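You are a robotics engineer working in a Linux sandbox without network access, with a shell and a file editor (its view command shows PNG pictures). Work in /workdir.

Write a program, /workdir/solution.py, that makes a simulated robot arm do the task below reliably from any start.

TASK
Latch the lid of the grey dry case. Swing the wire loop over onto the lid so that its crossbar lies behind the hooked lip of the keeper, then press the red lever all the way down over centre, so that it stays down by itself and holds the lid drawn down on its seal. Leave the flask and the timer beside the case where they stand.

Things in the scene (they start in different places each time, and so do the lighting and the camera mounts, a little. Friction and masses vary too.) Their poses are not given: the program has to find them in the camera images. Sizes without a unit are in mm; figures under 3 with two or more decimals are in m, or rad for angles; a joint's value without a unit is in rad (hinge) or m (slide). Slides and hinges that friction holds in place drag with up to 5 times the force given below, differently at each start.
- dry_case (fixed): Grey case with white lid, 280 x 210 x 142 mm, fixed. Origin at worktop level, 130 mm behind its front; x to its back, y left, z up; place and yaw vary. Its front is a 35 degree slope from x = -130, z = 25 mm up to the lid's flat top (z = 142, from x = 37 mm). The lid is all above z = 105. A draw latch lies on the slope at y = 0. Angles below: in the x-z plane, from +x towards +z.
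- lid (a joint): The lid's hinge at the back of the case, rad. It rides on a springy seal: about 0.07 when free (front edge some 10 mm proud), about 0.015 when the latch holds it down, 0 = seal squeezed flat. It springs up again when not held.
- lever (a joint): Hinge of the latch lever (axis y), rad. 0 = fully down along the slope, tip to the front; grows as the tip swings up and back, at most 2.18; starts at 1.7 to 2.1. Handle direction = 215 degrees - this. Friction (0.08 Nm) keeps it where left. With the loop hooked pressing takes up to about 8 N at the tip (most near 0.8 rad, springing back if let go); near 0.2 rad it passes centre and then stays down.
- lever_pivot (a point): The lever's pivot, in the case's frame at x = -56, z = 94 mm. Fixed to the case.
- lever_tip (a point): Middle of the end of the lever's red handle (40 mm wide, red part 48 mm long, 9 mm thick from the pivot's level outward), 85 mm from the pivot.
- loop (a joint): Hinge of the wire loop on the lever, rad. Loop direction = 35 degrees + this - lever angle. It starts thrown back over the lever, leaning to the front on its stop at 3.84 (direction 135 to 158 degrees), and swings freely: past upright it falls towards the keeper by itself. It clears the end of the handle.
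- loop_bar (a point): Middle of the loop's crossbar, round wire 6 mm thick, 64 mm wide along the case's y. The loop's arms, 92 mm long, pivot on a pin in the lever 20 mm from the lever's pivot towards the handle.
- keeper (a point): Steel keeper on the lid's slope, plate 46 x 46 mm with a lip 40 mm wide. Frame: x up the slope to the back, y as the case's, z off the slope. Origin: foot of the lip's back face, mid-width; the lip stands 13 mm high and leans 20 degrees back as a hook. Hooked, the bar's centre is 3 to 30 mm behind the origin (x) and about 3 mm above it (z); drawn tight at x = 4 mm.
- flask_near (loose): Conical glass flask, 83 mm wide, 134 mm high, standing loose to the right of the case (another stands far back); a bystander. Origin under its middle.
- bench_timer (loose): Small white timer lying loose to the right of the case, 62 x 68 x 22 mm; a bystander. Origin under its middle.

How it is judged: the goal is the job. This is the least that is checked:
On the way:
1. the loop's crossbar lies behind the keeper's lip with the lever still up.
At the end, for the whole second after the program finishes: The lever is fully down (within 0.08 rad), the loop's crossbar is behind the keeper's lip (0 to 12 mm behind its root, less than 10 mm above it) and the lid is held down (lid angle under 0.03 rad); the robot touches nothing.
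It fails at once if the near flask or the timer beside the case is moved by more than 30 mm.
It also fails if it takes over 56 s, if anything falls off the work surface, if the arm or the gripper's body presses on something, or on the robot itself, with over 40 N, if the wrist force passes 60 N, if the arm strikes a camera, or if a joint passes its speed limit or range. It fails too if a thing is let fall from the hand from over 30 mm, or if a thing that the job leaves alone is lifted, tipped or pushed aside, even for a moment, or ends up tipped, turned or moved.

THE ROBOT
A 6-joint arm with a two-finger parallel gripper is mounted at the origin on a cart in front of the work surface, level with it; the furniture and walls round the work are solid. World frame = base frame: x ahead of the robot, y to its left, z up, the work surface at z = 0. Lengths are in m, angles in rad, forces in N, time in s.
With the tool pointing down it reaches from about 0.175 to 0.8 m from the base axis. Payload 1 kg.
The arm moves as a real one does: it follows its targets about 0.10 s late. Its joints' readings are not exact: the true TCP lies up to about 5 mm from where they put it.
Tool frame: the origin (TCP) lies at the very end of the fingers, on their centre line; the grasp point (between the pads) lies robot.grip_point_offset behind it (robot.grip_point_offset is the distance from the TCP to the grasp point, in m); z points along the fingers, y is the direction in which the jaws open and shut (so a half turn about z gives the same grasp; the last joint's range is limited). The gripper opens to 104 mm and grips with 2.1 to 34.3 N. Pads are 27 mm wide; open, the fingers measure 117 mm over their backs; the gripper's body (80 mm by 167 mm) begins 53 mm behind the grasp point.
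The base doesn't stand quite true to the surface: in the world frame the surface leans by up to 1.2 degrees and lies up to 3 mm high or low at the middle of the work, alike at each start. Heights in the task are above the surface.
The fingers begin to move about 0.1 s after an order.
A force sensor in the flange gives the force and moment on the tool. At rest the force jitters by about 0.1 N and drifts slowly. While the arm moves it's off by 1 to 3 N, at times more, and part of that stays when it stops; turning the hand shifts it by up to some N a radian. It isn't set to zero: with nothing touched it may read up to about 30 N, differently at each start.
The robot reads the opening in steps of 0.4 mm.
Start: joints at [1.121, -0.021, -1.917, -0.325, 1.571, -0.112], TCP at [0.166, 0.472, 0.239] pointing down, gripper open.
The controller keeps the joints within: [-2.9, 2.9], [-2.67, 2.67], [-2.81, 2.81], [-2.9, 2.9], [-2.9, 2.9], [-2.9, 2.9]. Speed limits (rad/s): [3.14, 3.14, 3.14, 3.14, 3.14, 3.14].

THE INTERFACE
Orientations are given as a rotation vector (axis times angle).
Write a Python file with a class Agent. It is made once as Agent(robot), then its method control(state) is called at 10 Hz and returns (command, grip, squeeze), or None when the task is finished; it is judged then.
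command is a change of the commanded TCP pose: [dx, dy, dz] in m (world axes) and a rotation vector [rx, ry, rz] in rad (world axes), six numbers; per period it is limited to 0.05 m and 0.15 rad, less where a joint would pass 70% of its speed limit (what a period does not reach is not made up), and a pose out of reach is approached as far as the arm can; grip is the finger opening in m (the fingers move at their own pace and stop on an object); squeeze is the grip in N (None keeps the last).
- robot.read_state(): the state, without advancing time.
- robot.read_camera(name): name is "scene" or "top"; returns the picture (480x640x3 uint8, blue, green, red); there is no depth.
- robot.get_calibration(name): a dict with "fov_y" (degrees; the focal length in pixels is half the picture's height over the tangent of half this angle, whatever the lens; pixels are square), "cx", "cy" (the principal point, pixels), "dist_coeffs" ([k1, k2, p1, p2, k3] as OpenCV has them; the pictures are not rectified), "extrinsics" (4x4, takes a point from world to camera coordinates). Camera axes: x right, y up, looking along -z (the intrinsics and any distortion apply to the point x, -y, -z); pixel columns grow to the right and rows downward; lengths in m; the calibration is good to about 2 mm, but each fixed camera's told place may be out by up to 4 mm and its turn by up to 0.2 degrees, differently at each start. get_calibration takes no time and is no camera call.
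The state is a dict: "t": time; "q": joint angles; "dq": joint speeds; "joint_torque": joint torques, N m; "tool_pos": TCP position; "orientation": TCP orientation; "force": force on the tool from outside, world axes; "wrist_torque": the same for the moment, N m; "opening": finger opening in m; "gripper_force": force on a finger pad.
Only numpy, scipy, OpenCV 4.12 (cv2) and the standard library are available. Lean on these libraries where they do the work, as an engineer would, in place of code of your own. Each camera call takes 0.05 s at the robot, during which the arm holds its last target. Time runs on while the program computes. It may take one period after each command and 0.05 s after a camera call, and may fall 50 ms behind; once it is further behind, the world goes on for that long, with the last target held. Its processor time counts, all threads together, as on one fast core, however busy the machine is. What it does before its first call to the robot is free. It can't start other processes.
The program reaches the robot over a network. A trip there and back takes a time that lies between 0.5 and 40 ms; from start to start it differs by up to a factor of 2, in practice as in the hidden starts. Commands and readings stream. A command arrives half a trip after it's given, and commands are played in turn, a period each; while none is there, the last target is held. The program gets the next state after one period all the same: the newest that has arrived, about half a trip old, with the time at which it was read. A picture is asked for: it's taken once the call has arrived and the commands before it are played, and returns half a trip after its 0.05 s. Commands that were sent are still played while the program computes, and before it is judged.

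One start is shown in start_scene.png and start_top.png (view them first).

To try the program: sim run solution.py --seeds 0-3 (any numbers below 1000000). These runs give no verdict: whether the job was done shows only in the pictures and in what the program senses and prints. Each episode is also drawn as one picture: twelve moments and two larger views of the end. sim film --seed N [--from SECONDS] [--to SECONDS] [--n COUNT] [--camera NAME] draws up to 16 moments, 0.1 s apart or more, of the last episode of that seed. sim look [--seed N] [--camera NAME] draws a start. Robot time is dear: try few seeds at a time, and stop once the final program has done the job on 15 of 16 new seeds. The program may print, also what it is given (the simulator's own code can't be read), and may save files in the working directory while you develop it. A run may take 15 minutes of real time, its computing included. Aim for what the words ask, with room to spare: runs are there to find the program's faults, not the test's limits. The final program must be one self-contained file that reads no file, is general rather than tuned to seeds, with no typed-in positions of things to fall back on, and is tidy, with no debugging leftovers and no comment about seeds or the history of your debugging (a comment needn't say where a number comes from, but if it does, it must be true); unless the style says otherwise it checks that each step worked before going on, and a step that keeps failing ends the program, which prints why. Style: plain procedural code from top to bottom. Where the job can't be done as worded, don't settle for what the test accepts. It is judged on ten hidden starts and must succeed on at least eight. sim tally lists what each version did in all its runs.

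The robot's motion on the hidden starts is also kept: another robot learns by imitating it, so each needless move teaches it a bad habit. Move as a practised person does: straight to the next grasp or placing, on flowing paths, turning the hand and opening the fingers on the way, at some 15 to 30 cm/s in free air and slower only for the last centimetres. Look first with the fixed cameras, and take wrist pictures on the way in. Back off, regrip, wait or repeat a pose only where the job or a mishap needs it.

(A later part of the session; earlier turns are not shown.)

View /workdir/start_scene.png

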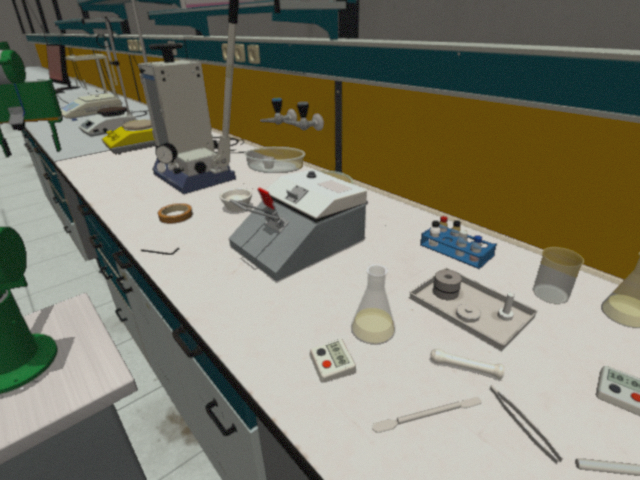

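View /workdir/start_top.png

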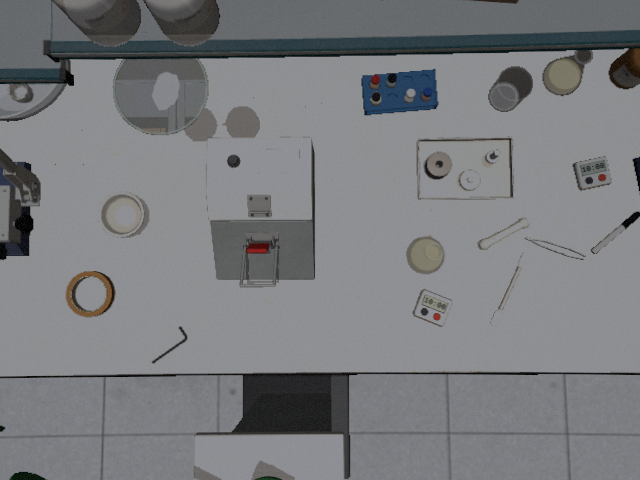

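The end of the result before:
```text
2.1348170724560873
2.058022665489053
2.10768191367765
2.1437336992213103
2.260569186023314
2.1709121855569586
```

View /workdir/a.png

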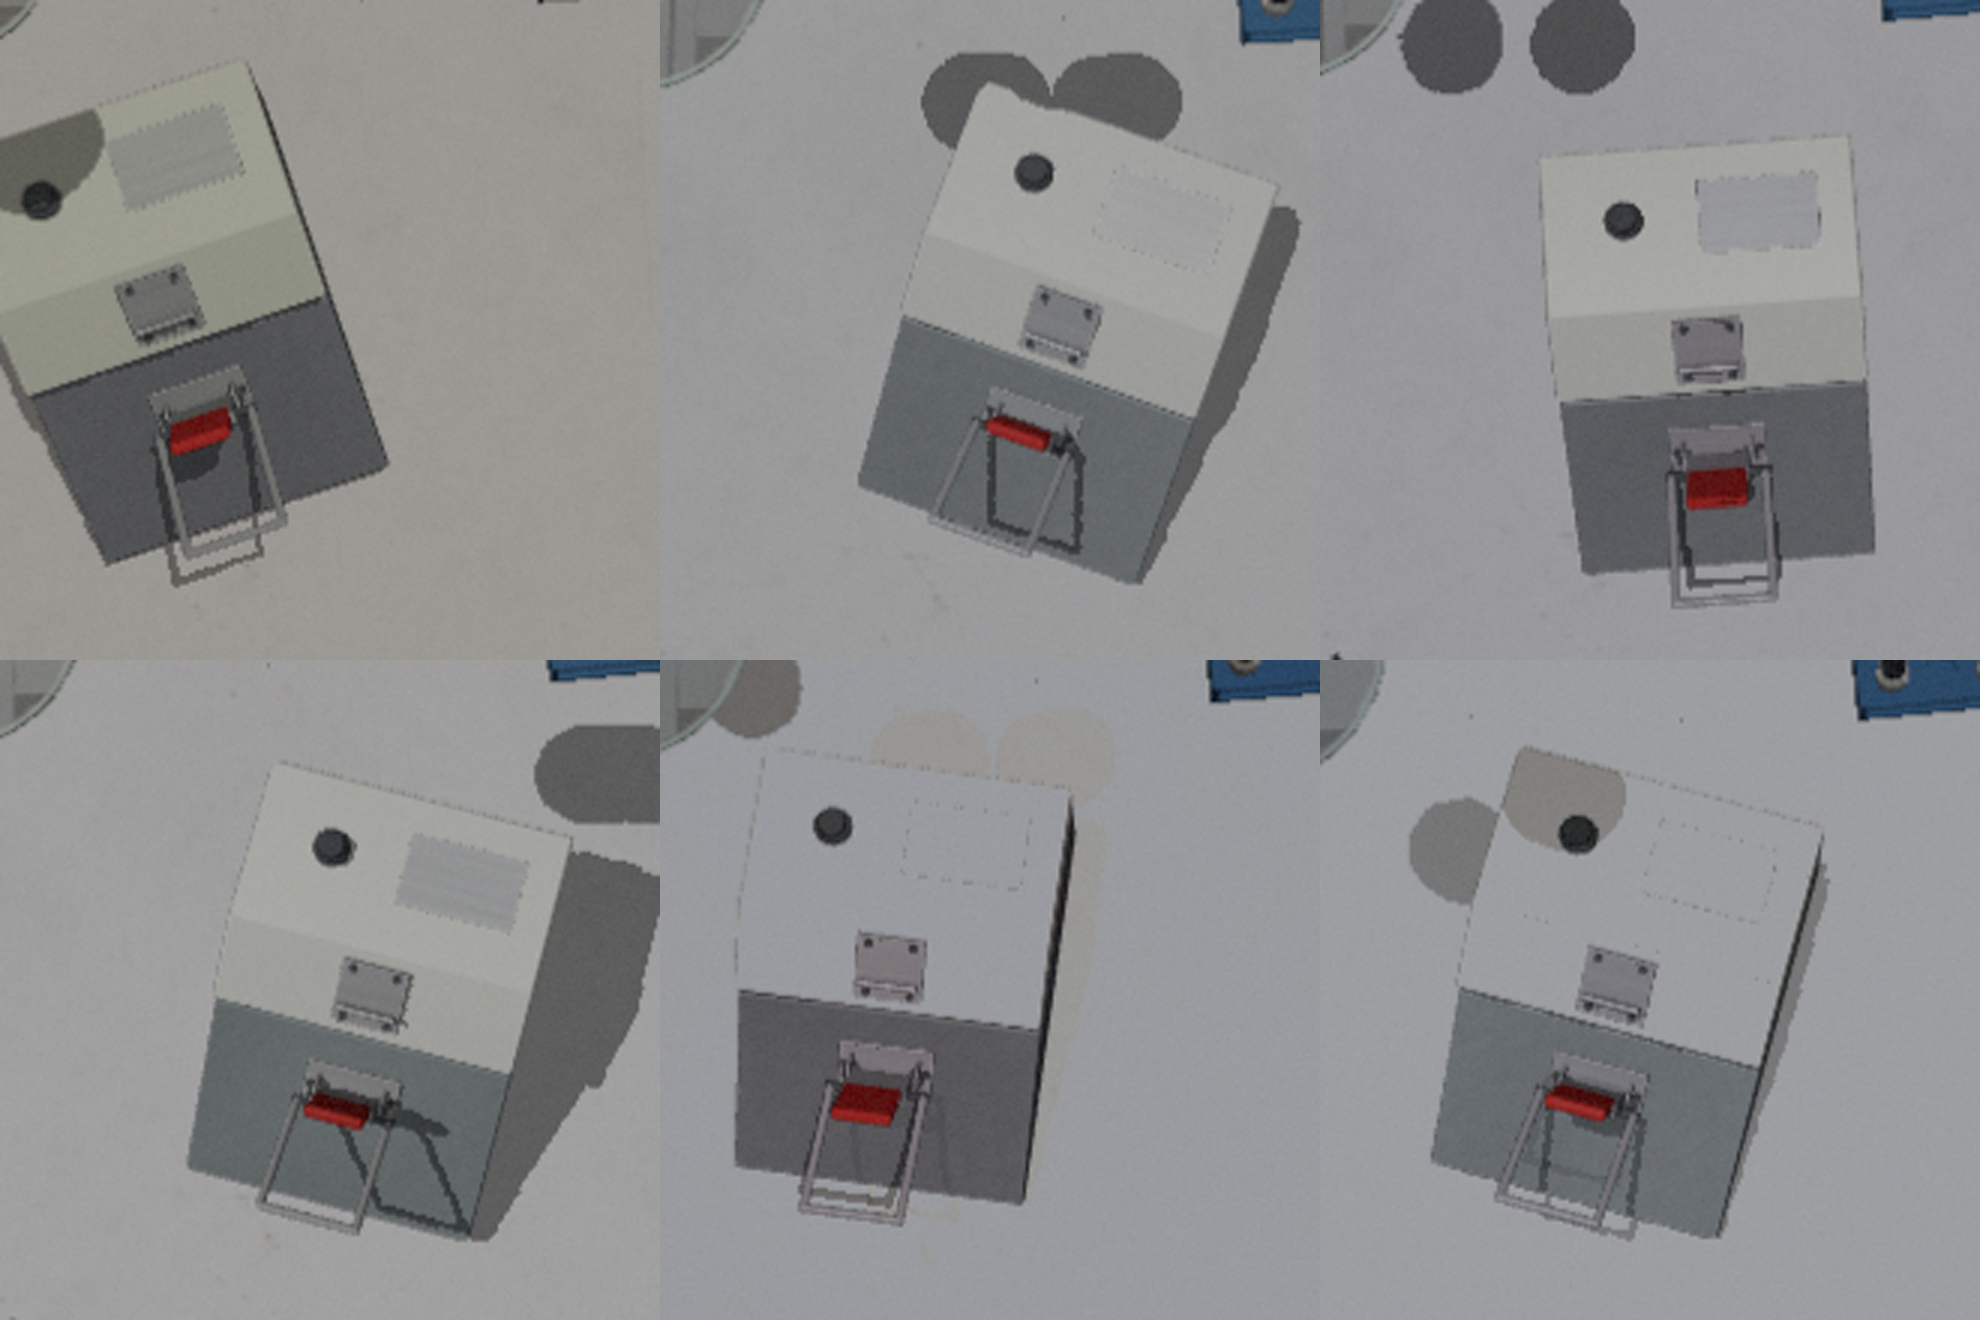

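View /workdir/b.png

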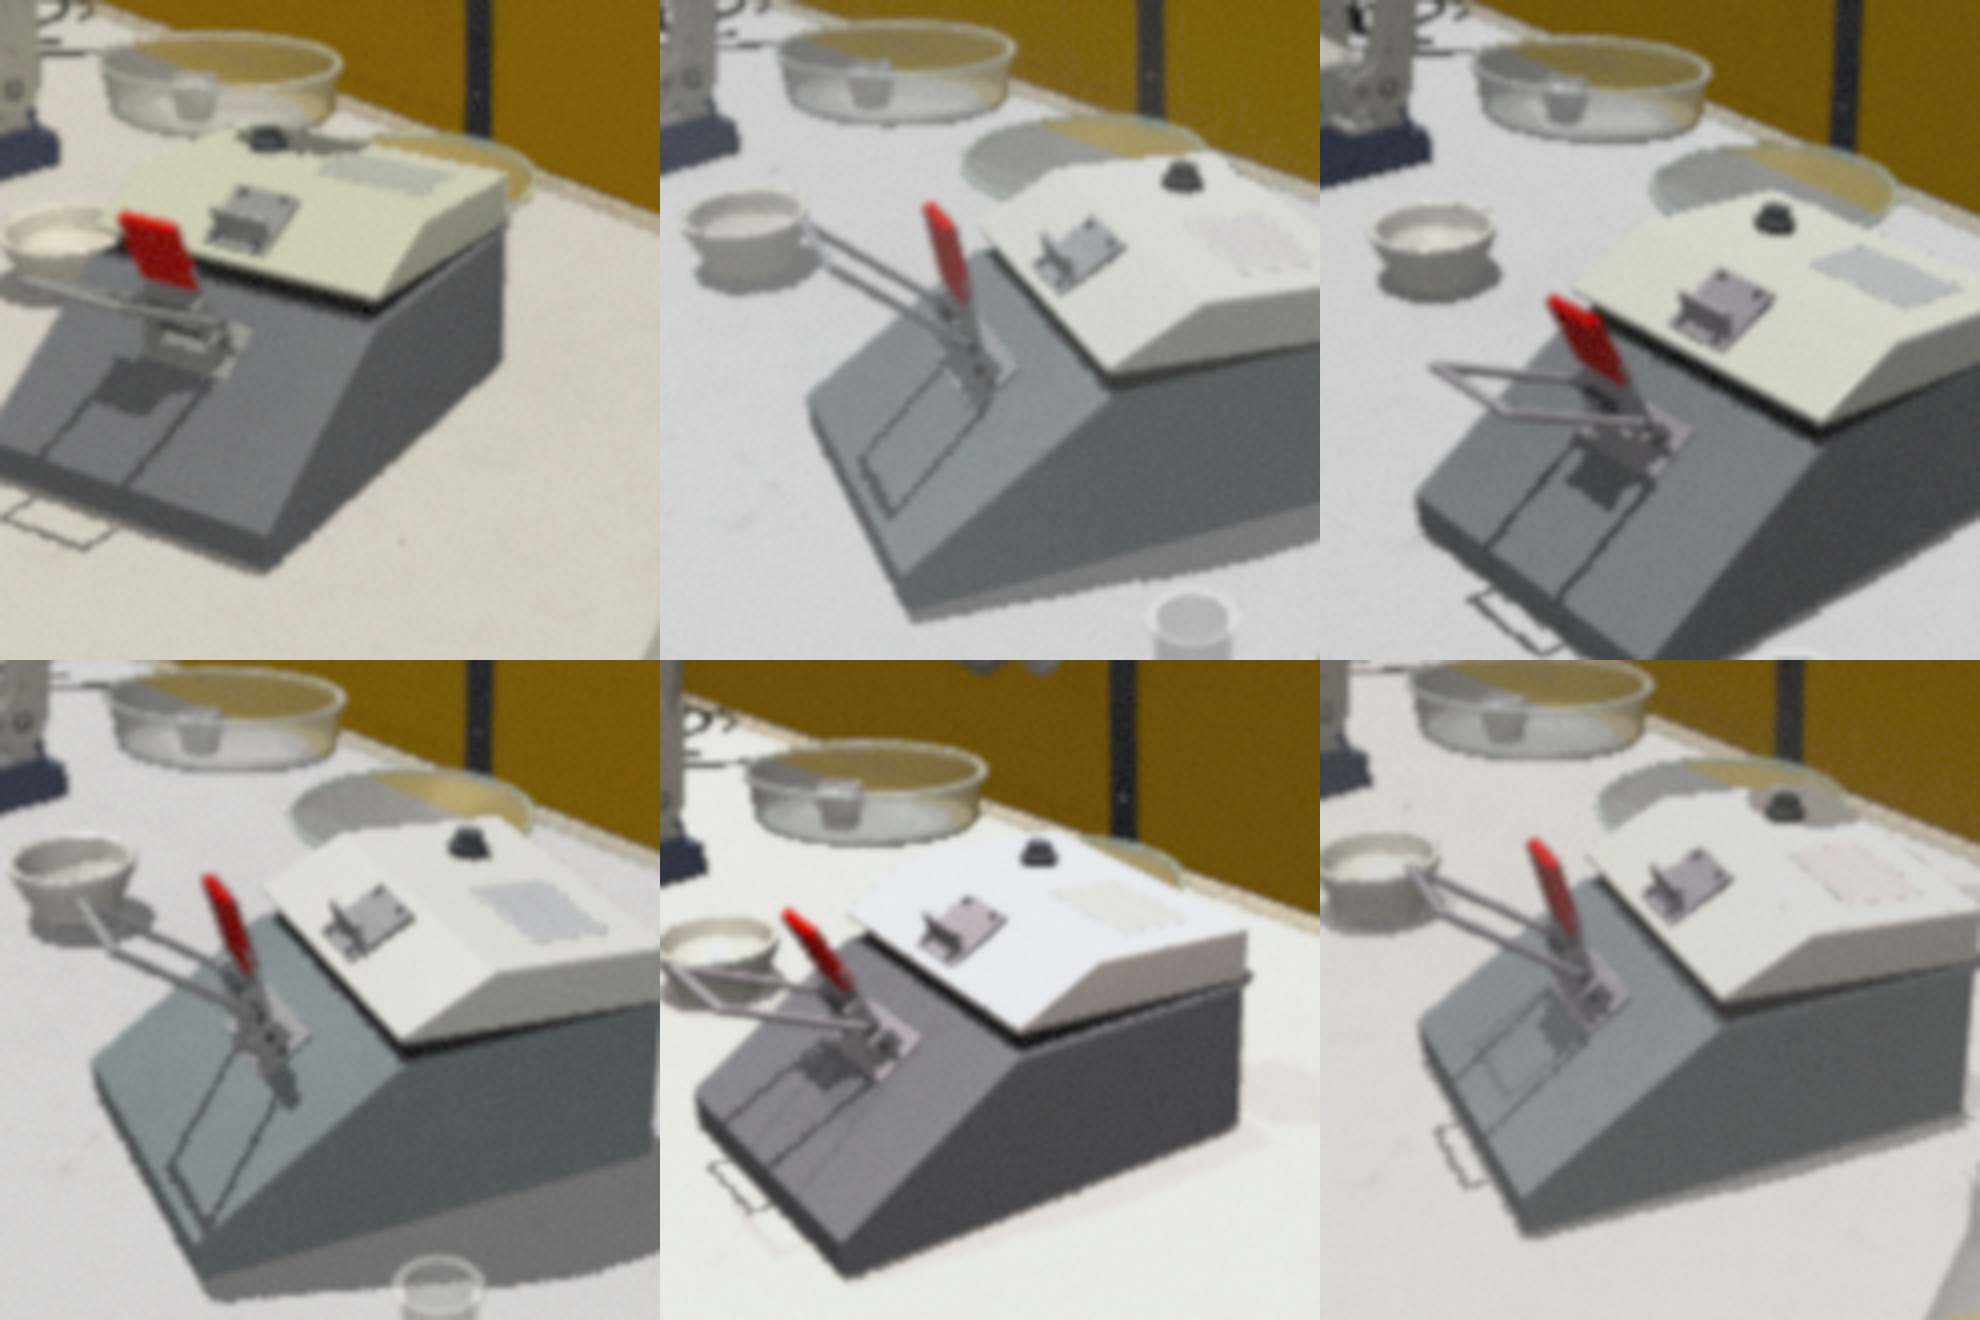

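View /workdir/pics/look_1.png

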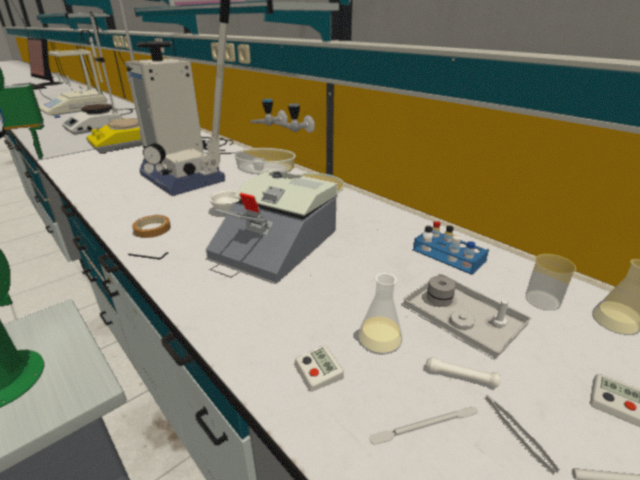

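```bash
cd /workdir; cat > vis.py <<'E'
import cv2
import numpy as np
from scipy.ndimage import map_coordinates
from scipy.optimize import least_squares
from scipy.spatial.transform import Rotation

CAMERAS = ("top", "scene")

# The case and its latch in the case's frame (m, rad).
HALF_WIDTH = 0.105
FRONT_X, FRONT_Z = -0.130, 0.025
BACK_X, RIM_Z = 0.150, 0.105
SLOPE = np.radians(35)
RIM_X = FRONT_X + (RIM_Z - FRONT_Z) / np.tan(SLOPE)
LID_FREE, LID_DOWN = 0.07, 0.015
PIVOT = np.array([-0.056, 0.0, 0.094])
HANDLE_FROM, HANDLE_TO, HANDLE_HALF, HANDLE_THICK = 0.037, 0.085, 0.020, 0.009
PIN_RADIUS, LOOP_LENGTH, LOOP_HALF, LOOP_STOP = 0.020, 0.092, 0.032, 3.84
ACROSS = np.array([0.0, 1.0, 0.0])


class Failure(Exception):
    """A step that cannot be done; the message says why."""


def ray(angle):
    return np.array([np.cos(angle), 0.0, np.sin(angle)])


def on_lever(lever, along, out=0.0):
    handle = np.pi + SLOPE - lever
    return PIVOT + along * ray(handle) + out * ray(handle - np.pi / 2)


def on_loop(lever, direction, along):
    return on_lever(lever, PIN_RADIUS) + along * ray(direction)


def on_lid(lid, x, y, z):
    return np.array([BACK_X, y, RIM_Z]) + (x - BACK_X) * ray(-lid) + (z - RIM_Z) * ray(np.pi / 2 - lid)


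def to_world(case, points):
    return points @ Rotation.from_euler("z", case[3]).as_matrix().T + case[:3]


def make_camera(calibration):
    focal = 240 / np.tan(np.radians(calibration["fov_y"]) / 2)
    pose = np.diag([1.0, -1.0, -1.0]) @ np.asarray(calibration["extrinsics"])[:3]
    matrix = np.array([[focal, 0, calibration["cx"]], [0, focal, calibration["cy"]], [0, 0, 1]])
    return {"pose": pose, "matrix": matrix, "distortion": np.asarray(calibration["dist_coeffs"], float)}


def project(camera, points):
    local = np.reshape(points, (-1, 3)) @ camera["pose"][:, :3].T + camera["pose"][:, 3]
    pixels = cv2.projectPoints(local, np.zeros(3), np.zeros(3), camera["matrix"], camera["distortion"])[0]
    return pixels.reshape(np.shape(points)[:-1] + (2,))


def sample(image, pixels):
    return map_coordinates(image, [pixels[..., 1], pixels[..., 0]], order=1, mode="nearest")


def log_grey(picture):
    return np.log(cv2.GaussianBlur(cv2.cvtColor(picture, cv2.COLOR_BGR2GRAY).astype(np.float32), (0, 0), 0.7) + 10)


def red_blobs(picture):
    blue, green, red = cv2.split(picture.astype(np.float32))
    other = np.maximum(blue, green)
    mask = (red > 1.7 * other) & (red > other + 20)
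    _, _, stats, centres = cv2.connectedComponentsWithStats(mask.astype(np.uint8))
    return [(c, s[cv2.CC_STAT_AREA]) for c, s in zip(centres[1:], stats[1:]) if s[cv2.CC_STAT_AREA] >= 25]


def find_handle(cameras, pictures):
    best = None
    blobs = [red_blobs(pictures[name]) for name in CAMERAS]
    for top, top_area in blobs[0]:
        for scene, scene_area in blobs[1]:
            pixels = dict(zip(CAMERAS, (top, scene)))
            rays = [cv2.undistortPoints(pixels[n][None, None], cameras[n]["matrix"], cameras[n]["distortion"]).reshape(2, 1) for n in CAMERAS]
            point = cv2.triangulatePoints(*(cameras[n]["pose"] for n in CAMERAS), *rays)[:, 0]
            point = point[:3] / point[3]
            miss = max(np.linalg.norm(project(cameras[n], point) - pixels[n]) for n in CAMERAS)
            if miss < 8 and abs(point[2] - on_lever(1.9, 0.061)[2]) < 0.03 and (best is None or top_area + scene_area > best[0]):
                best = (top_area + scene_area, point, pixels)
    if best is None:
        raise Failure("no raised red handle in the pictures")
    return best[1:]


def handle_centre(camera, case, lever):
    corners = np.array([on_lever(lever, along, out) + y * ACROSS for along in (HANDLE_FROM, HANDLE_TO)
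                        for out in (0, HANDLE_THICK) for y in (-HANDLE_HALF, HANDLE_HALF)])
    pixels = project(camera, to_world(case, corners))
    moments = cv2.moments(pixels[cv2.convexHull(pixels.astype(np.float32), returnPoints=False)[:, 0]].astype(np.float32))
    return np.array([moments["m10"], moments["m01"]]) / moments["m00"]


def outline(name):
    """Points on the case's dark-to-light borders as this camera sees them, and steps along each border."""
    w = HALF_WIDTH
    lid_left, lid_right = on_lid(LID_FREE, RIM_X, w, RIM_Z), on_lid(LID_FREE, RIM_X, -w, RIM_Z)
    edges = [((FRONT_X, w, FRONT_Z), (RIM_X, w, RIM_Z)), (lid_left, lid_right)]
    if name == "top":
        edges += [((RIM_X, -w, RIM_Z), (FRONT_X, -w, FRONT_Z)), ((FRONT_X, -w, FRONT_Z), (FRONT_X, w, FRONT_Z))]
    else:
        edges += [((BACK_X, -w, RIM_Z), (BACK_X, -w, 0)), ((BACK_X, -w, 0), (FRONT_X, -w, 0)),
                  ((FRONT_X, -w, 0), (FRONT_X, w, 0)), ((FRONT_X, -w, FRONT_Z), (RIM_X, -w, RIM_Z))]
    points, steps = [], []
    for start, end in np.array(edges):
        count = int(np.linalg.norm(end - start) / 0.008)
        points.append(start + np.linspace(0.07, 0.93, count)[:, None] * (end - start))
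        steps.append(np.tile(0.01 * (end - start), (count, 1)))
    return np.vstack(points), np.vstack(steps)


def with_normals(camera, case, points, steps):
    pixels = project(camera, to_world(case, points))
    along = project(camera, to_world(case, points + steps)) - pixels
    along /= np.linalg.norm(along, axis=-1, keepdims=True)
    return pixels, along[..., ::-1] * [1, -1]


def contrast(grey, pixels, normals, reach):
    return sample(grey, pixels + reach * normals) - sample(grey, pixels - reach * normals)


def locate_case(cameras, pictures):
    handle, handle_pixels = find_handle(cameras, pictures)
    greys = {n: log_grey(pictures[n]) for n in CAMERAS}
    outlines = {n: outline(n) for n in CAMERAS}

    def guess(yaw, lever):
        offset = to_world([0, 0, 0, yaw], on_lever(lever, (HANDLE_FROM + HANDLE_TO) / 2, HANDLE_THICK / 2))
        return np.array([*(handle - offset)[:2], 0, yaw, lever])

    def score(pose):
        return np.clip(contrast(greys["top"], *with_normals(cameras["top"], pose, *outlines["top"]), 2.5), -0.4, 0.4).sum()

    start = max((guess(yaw, lever) for yaw in np.radians(np.arange(-45, 46, 3)) for lever in (1.7, 1.8, 1.9, 2.0, 2.1)), key=score)

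    def seen_by(values, name):
        shift = values[5:8] if name == "top" else values[8:11]
        return np.append(values[:3] + shift, values[3])

    def residuals(values, borders):
        parts = [values[2:3] / 0.003, values[5:] / 0.003]
        for n, (points, pixels, normals) in borders.items():
            case = seen_by(values, n)
            parts.append(np.sum((project(cameras[n], to_world(case, points)) - pixels) * normals, axis=1))
            parts.append(handle_centre(cameras[n], case, values[4]) - handle_pixels[n])
        return np.concatenate(parts)

    values = np.append(start, np.zeros(6))
    for reach in (6, 3, 2):
        borders = {}
        offsets = np.arange(-reach, reach + 0.01, 0.2)
        for n in CAMERAS:
            pixels, normals = with_normals(cameras[n], seen_by(values, n), *outlines[n])
            profile = contrast(greys[n], pixels + offsets[:, None, None] * normals, normals, 0.7)
            clear = profile.max(axis=0) > 0.06
            found = pixels + offsets[profile.argmax(axis=0), None] * normals
            borders[n] = (outlines[n][0][clear], found[clear], normals[clear])
        fit = least_squares(lambda v: residuals(values + v, borders), np.zeros(11), loss="soft_l1", f_scale=0.7,
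                            x_scale=0.01, jac="2-point", max_nfev=10, ftol=1e-3) if 0 else \
              least_squares(residuals, values, args=(borders,), loss="soft_l1", f_scale=0.7, x_scale=0.01, max_nfev=10, ftol=1e-3)
        values = fit.x
    return values, fit, borders, {n: seen_by(values, n) for n in CAMERAS}, handle_pixels
E
python3 - <<'E'
import re
s=open('/workdir/vis.py').read()
s=s.replace('''    moments = cv2.moments(pixels[cv2.convexHull(pixels.astype(np.float32), returnPoints=False)[:, 0]].astype(np.float32))
    return np.array([moments["m10"], moments["m01"]]) / moments["m00"]
''','''    hull = pixels[cv2.convexHull(pixels.astype(np.float32), returnPoints=False)[:, 0]]
    following = np.roll(hull, 1, axis=0)
    areas = hull[:, 0] * following[:, 1] - hull[:, 1] * following[:, 0]
    return areas @ (hull + following) / (3 * areas.sum())
''')
open('/workdir/vis.py','w').write(s)
E
cat > t.py <<'E'
import pickle,glob,time,sys
from vis import *
np.set_printoptions(precision=4,suppress=True,linewidth=200)
T={n:[] for n in CAMERAS}
for f in sorted(glob.glob('d/p*.pkl')):
    d=pickle.load(open(f,'rb'))
    cams={n:make_camera(d['c'+n]) for n in CAMERAS}
    for k in (1,0):
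        pics={n:d[n][k] for n in CAMERAS}
        t=time.time(); v,fit,b,seen,hp=locate_case(cams,pics)
        print(v,round(time.time()-t,2),np.mean(abs(fit.fun)<1).round(2),len(fit.fun),[handle_centre(cams[n],seen[n],v[4])-hp[n] for n in CAMERAS])
    for n in CAMERAS:
        c=project(cams[n],to_world(seen[n],np.array([-.03,0,.08]))).astype(int)-75
        K=4.4
        im=cv2.resize(pics[n][c[1]:c[1]+150,c[0]:c[0]+150],None,fx=K,fy=K,interpolation=cv2.INTER_CUBIC)
        P=lambda p:tuple(np.round((p-c+.5)*K-.5).astype(int))
        for p in project(cams[n],to_world(seen[n],outline(n)[0])): cv2.circle(im,P(p),1,(0,255,0),-1)
        for p in b[n][1]: cv2.circle(im,P(p),1,(255,0,255),-1)
        dd=SLOPE+LOOP_STOP-v[4]
        L=[on_loop(v[4],dd,r)+y*ACROSS for r,y in((0,.032),(.092,.032),(.092,-.032),(0,-.032))]
        cv2.polylines(im,[np.array([P(p) for p in project(cams[n],to_world(seen[n],np.array(L)))])],False,(255,255,0))
        L=[on_lever(v[4],a,o)+y*ACROSS for a in(.037,.085) for o in(0,.009) for y in(-.02,.02)]
        for p in project(cams[n],to_world(seen[n],np.array(L))): cv2.circle(im,P(p),1,(0,255,255),-1)
        T[n].append(im)
for n,o in zip(CAMERAS,'ab'): R=T[n];cv2.imwrite(o+'.png',np.vstack([np.hstack(R[:3]),np.hstack(R[3:6])]))
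E
python3 t.py
```

View /workdir/a.png

View /workdir/b.png

```text
[ 0.5935  0.0425  0.0034  0.3239  1.8082 -0.0027 -0.0002  0.0354  0.0027  0.0002 -0.0003] 0.51 0.81 222 [array([-1.2637,  0.2996]), array([-0.8054, -0.8828])]
[ 0.5936  0.0427  0.0031  0.3243  1.8072 -0.0027 -0.0003  0.0345  0.0027  0.0003 -0.0004] 0.48 0.81 221 [array([-1.2106,  0.2845]), array([-0.7648, -0.7725])]
[ 0.6008 -0.0885  0.01   -0.3391  2.0102  0.0008 -0.0011  0.0449 -0.0008  0.0011 -0.    ] 0.55 0.77 227 [array([1.909, 0.339]), array([-0.0203, -0.4705])]
[ 0.6006 -0.0888  0.0104 -0.3393  2.0091  0.001  -0.0008  0.0448 -0.001   0.0008 -0.    ] 0.54 0.78 226 [array([1.8978, 0.3776]), array([ 0.0228, -0.4076])]
[ 0.5724 -0.0893  0.0019  0.0572  1.7112 -0.0003 -0.0025  0.0098  0.0003  0.0025 -0.0007] 0.6 0.85 229 [array([-0.3666,  0.0927]), array([-0.0915, -0.2108])]
[ 0.5724 -0.0893  0.0019  0.0573  1.7104 -0.0002 -0.0025  0.0094  0.0002  0.0025 -0.0007] 0.44 0.8 230 [array([-0.3998,  0.0812]), array([-0.167 , -0.2854])]
[ 0.5839 -0.0745  0.0028 -0.2794  1.9047  0.002  -0.0032  0.0109 -0.002   0.0032 -0.0004] 0.47 0.8 224 [array([ 0.0569, -0.1734]), array([-0.4401, -0.4777])]
[ 0.5837 -0.0747  0.003  -0.2805  1.9035  0.0021 -0.003   0.0108 -0.0021  0.003  -0.0003] 0.47 0.81 224 [array([ 0.0307, -0.1745]), array([-0.4649, -0.5732])]
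[ 0.6134  0.0157  0.0015 -0.1484  1.6944 -0.0035 -0.0055  0.023   0.0035  0.0055 -0.0009] 0.64 0.85 228 [array([0.447 , 0.2018]), array([-0.1132, -0.5869])]
[ 0.6137  0.0161  0.0012 -0.1475  1.6932 -0.0037 -0.0058  0.0229  0.0037  0.0058 -0.0012] 0.51 0.87 228 [array([0.5045, 0.2412]), array([-0.0018, -0.4238])]
[ 0.6111 -0.047   0.011  -0.3116  1.9201  0.0026  0.0042  0.0134 -0.0026 -0.0042 -0.    ] 0.38 0.73 228 [array([0.2823, 0.1263]), array([0.2714, 0.6935])]
[ 0.6112 -0.0469  0.0109 -0.3113  1.921   0.0026  0.0041  0.0132 -0.0026 -0.0041 -0.    ] 0.36 0.7 227 [array([0.3478, 0.1407]), array([0.2693, 0.6747])]
```

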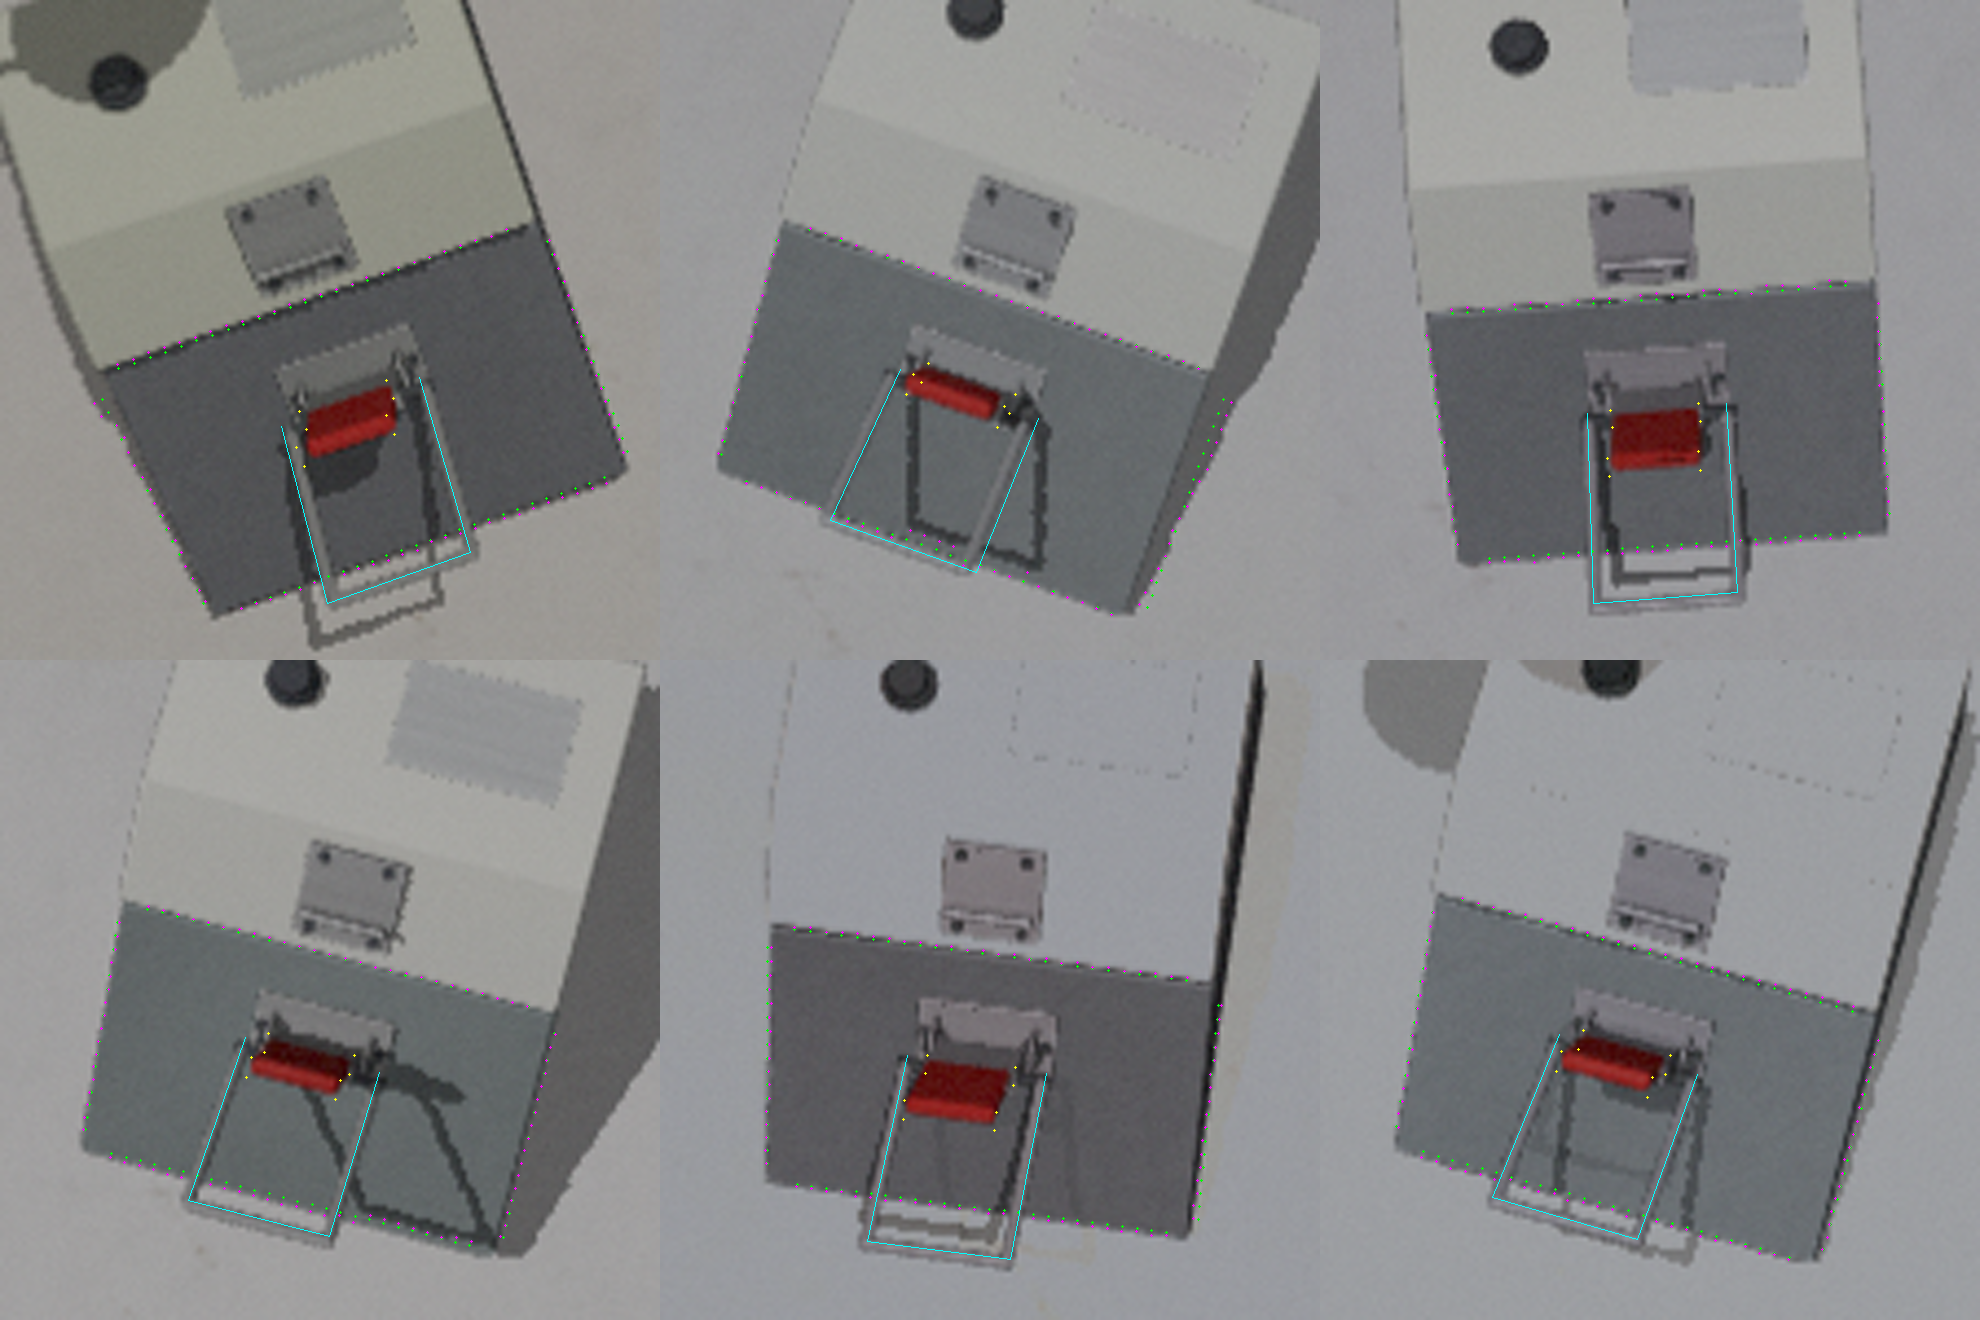

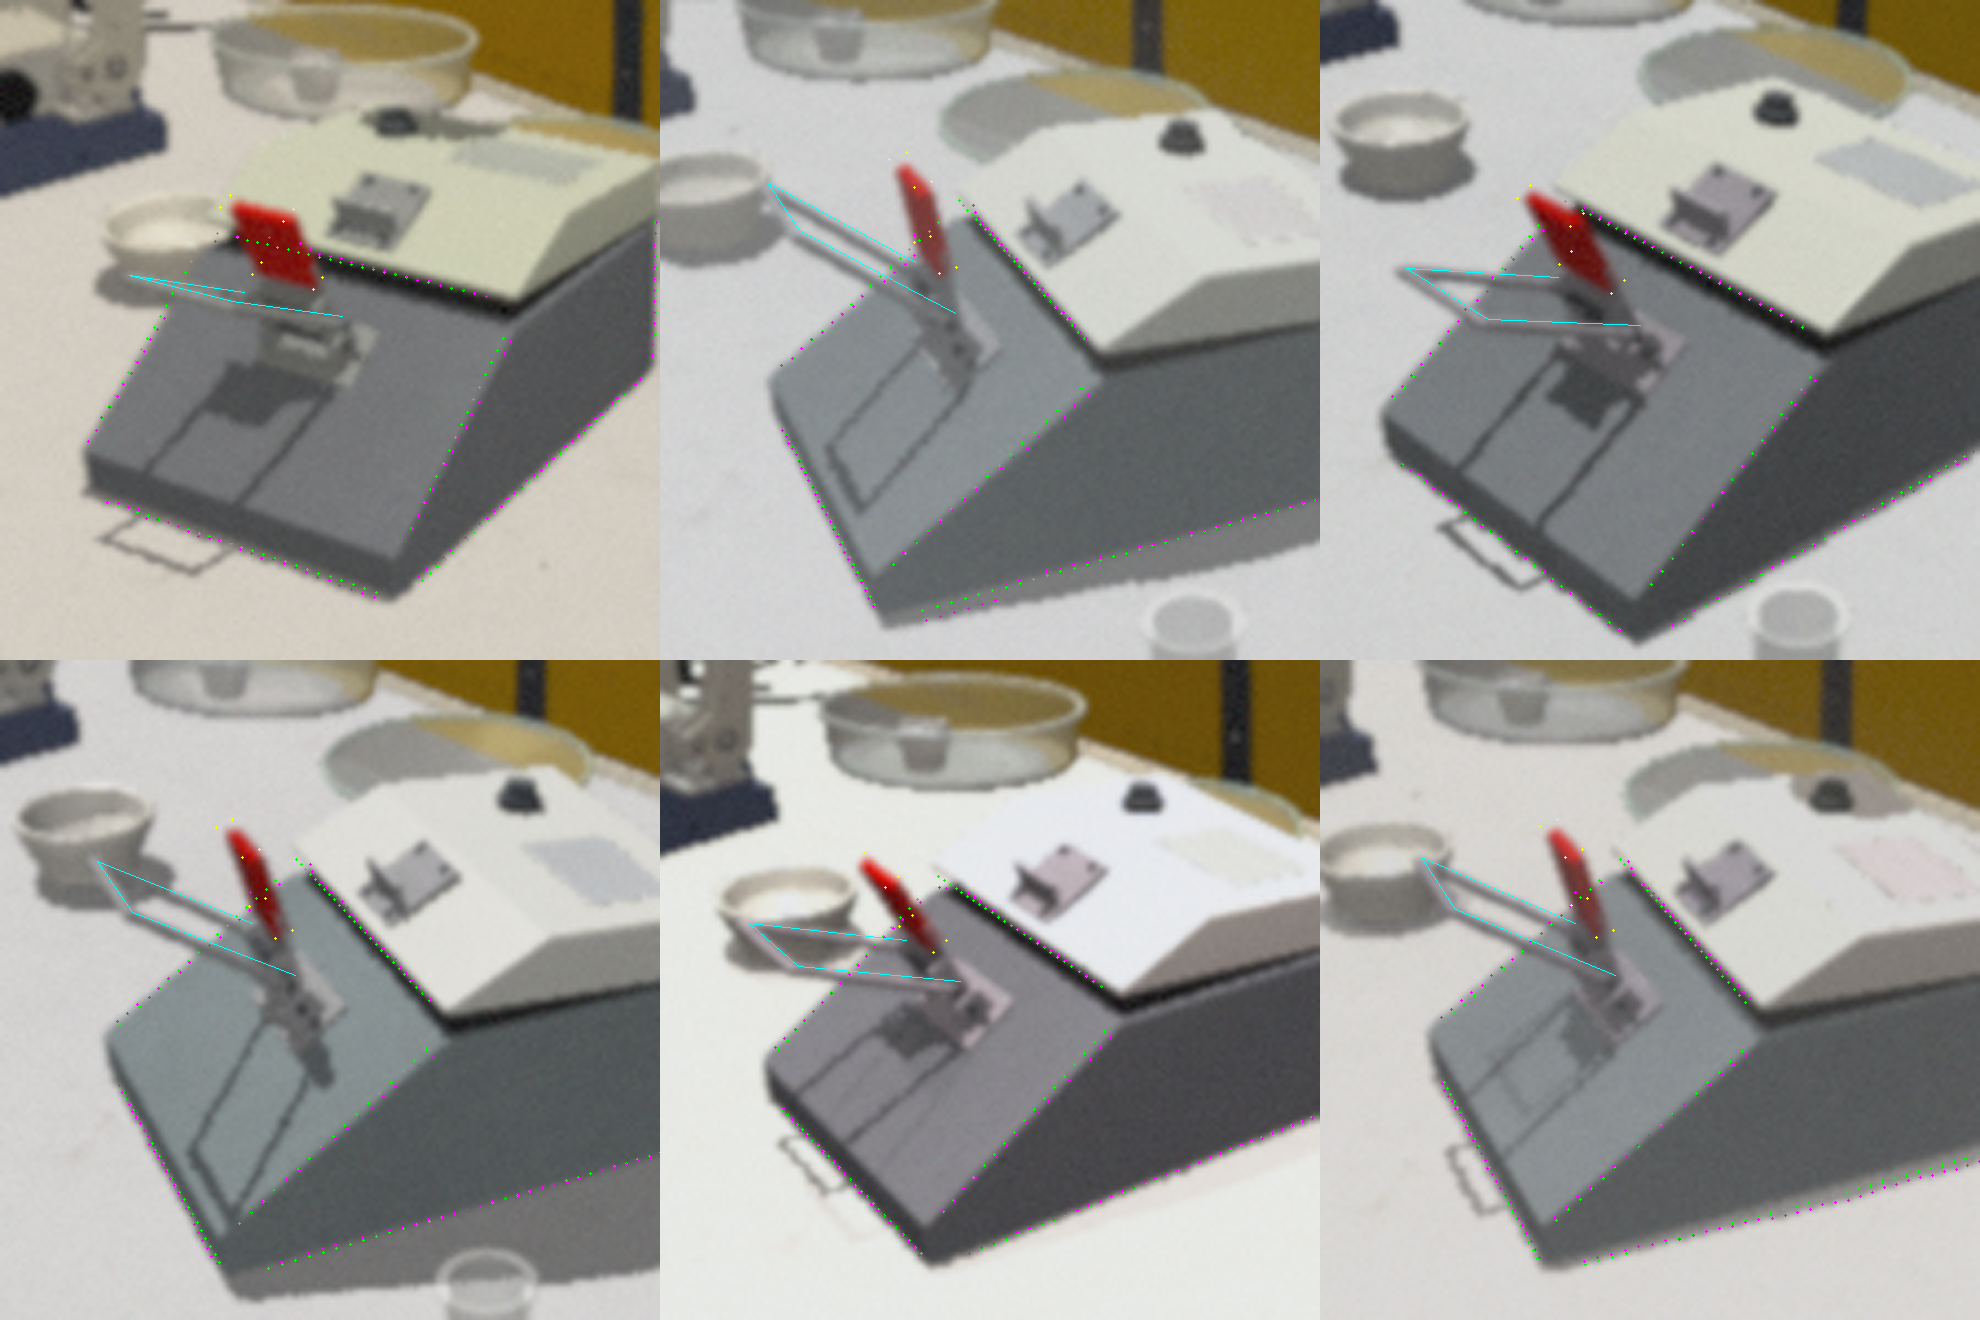

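```bash
cd /workdir; python3 - <<'E'
s=open('vis.py').read()
s=s.replace('''    return points @ Rotation.from_euler("z", case[3]).as_matrix().T + case[:3]''','''    return points @ cv2.Rodrigues(case[3:6])[0].T + case[:3]''')
s=s.replace('''def log_grey(picture):
    return np.log(cv2.GaussianBlur(cv2.cvtColor(picture, cv2.COLOR_BGR2GRAY).astype(np.float32), (0, 0), 0.7) + 10)''','''def to_grey(picture):
    grey = cv2.GaussianBlur(cv2.cvtColor(picture, cv2.COLOR_BGR2GRAY).astype(np.float32), (0, 0), 0.6)
    return grey / np.percentile(grey[::8, ::8], 90)''')
s=s.replace('''    mask = (red > 1.7 * other) & (red > other + 20)''','''    mask = (red > 1.4 * other) & (red > other + 28)''')
i=s.index('def outline')
s=s[:i]+'''def outline(name):
    """Points on the case's dark-to-light borders as this camera sees them, and steps along each border."""
    w = HALF_WIDTH
    edges = [((FRONT_X, w, FRONT_Z), (RIM_X, w, RIM_Z))]
    if name == "top":
        edges += [((RIM_X, -w, RIM_Z), (FRONT_X, -w, FRONT_Z)), ((FRONT_X, -w, FRONT_Z), (FRONT_X, w, FRONT_Z)),
                  (on_lid(LID_FREE, RIM_X, w, RIM_Z), on_lid(LID_FREE, RIM_X, -w, RIM_Z))]
    else:
        edges += [((BACK_X, -w, RIM_Z), (BACK_X, -w, 0)), ((BACK_X, -w, 0), (FRONT_X, -w, 0)),
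                  ((FRONT_X, -w, 0), (FRONT_X, w, 0)), ((FRONT_X, -w, FRONT_Z), (RIM_X, -w, RIM_Z)),
                  ((FRONT_X, w, FRONT_Z), (FRONT_X, -w, FRONT_Z))]
    points, steps = [], []
    for start, end in np.array(edges):
        points.append(np.linspace(start, end, 18)[1:-1])
        steps.append(np.tile(0.01 * (end - start), (16, 1)))
    return np.vstack(points), np.vstack(steps)


def with_normals(camera, case, points, steps):
    pixels = project(camera, to_world(case, points))
    along = project(camera, to_world(case, points + steps)) - pixels
    along /= np.linalg.norm(along, axis=-1, keepdims=True)
    return pixels, along[..., ::-1] * [1, -1]


def contrast(grey, pixels, normals, reach):
    return sample(grey, pixels + reach * normals) - sample(grey, pixels - reach * normals)


def locate_case(cameras, pictures):
    handle, handle_pixels = find_handle(cameras, pictures)
    greys = {n: to_grey(pictures[n]) for n in CAMERAS}
    outlines = {n: outline(n) for n in CAMERAS}

    def guess(yaw, lever):
        turn = np.array([0, 0, 0, 0, 0, yaw])
        offset = to_world(turn, on_lever(lever, (HANDLE_FROM + HANDLE_TO) / 2, HANDLE_THICK / 2))
        return np.array([*(handle - offset)[:2], 0, 0, 0, yaw, lever])

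    def score(pose):
        return np.clip(contrast(greys["top"], *with_normals(cameras["top"], pose, *outlines["top"]), 2.5), -0.2, 0.2).sum()

    start = max((guess(yaw, lever) for yaw in np.radians(np.arange(-45, 46, 3)) for lever in (1.7, 1.8, 1.9, 2.0, 2.1)), key=score)

    def seen_by(values, name):
        shift = values[7:10] if name == "top" else values[10:13]
        return np.append(values[:3] + shift, values[3:6])

    def residuals(values, borders):
        parts = [values[2:3] / 0.003, values[3:5] / 0.01, values[7:] / 0.003]
        for n, (points, pixels, normals) in borders.items():
            case = seen_by(values, n)
            misses = np.sum((project(cameras[n], to_world(case, points)) - pixels) * normals, axis=1)
            parts.append(misses / np.sqrt(1 + np.abs(misses) / 0.5))
            parts.append(2 * (handle_centre(cameras[n], case, values[6]) - handle_pixels[n]))
        return np.concatenate(parts)

    values = np.append(start, np.zeros(6))
    for reach in (6, 3, 1.6):
        borders = {}
        offsets = np.arange(-reach, reach + 0.01, 0.2)
        for n in CAMERAS:
            pixels, normals = with_normals(cameras[n], seen_by(values, n), *outlines[n])
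            profile = contrast(greys[n], pixels + offsets[:, None, None] * normals, normals, 0.7)
            peak = profile.argmax(axis=0)
            clear = (profile.max(axis=0) > 0.03) & (peak > 0) & (peak < len(offsets) - 1)
            found = pixels + offsets[peak, None] * normals
            borders[n] = (outlines[n][0][clear], found[clear], normals[clear])
        fit = least_squares(residuals, values, args=(borders,), x_scale=0.01, max_nfev=6, ftol=1e-2)
        values = fit.x
    return values, fit, borders, {n: seen_by(values, n) for n in CAMERAS}, handle_pixels
'''
open('vis.py','w').write(s)
t=open('t.py').read().replace('v[4]','v[6]').replace('for k in (1,0)','for k in (0,)')
open('t.py','w').write(t)
E
python3 t.py
```

View /workdir/b.png

```text
[ 0.5945  0.0456  0.0015  0.0093  0.0137  0.3258  1.7764 -0.0024  0.001   0.0024  0.0024 -0.001  -0.0009] 0.64 0.99 159 [array([-0.0044, -0.1123]), array([-0.3367, -0.1137])]
[ 0.6042 -0.0799  0.0019  0.0071  0.0121 -0.3349  1.9958  0.0004 -0.0015  0.0012 -0.0004  0.0015  0.0007] 0.6 0.99 149 [array([ 0.1765, -0.1781]), array([-0.2611,  0.0387])]
[ 0.5707 -0.0882  0.0004  0.0054  0.0208  0.063   1.6873 -0.0001 -0.0026  0.0017  0.0001  0.0026 -0.0013] 0.56 0.99 171 [array([-0.0533, -0.0699]), array([0.0609, 0.1853])]
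[ 0.5825 -0.0719  0.0005  0.0079  0.0102 -0.2796  1.9185  0.001  -0.0035  0.0018 -0.001   0.0035 -0.0013] 0.59 0.98 164 [array([0.1193, 0.0414]), array([-0.1093, -0.3264])]
[ 0.6121  0.0181  0.0003  0.0049  0.0132 -0.1388  1.6911 -0.002  -0.003   0.0013  0.002   0.003  -0.001 ] 0.64 0.99 165 [array([ 0.3496, -0.1278]), array([-0.3491, -0.1896])]
[ 0.6136 -0.0373  0.0016  0.0079  0.023  -0.2922  1.9052 -0.0006 -0.001   0.0024  0.0006  0.001  -0.0008] 0.55 0.99 163 [array([ 0.45  , -0.0653]), array([-0.0521,  0.4263])]
```

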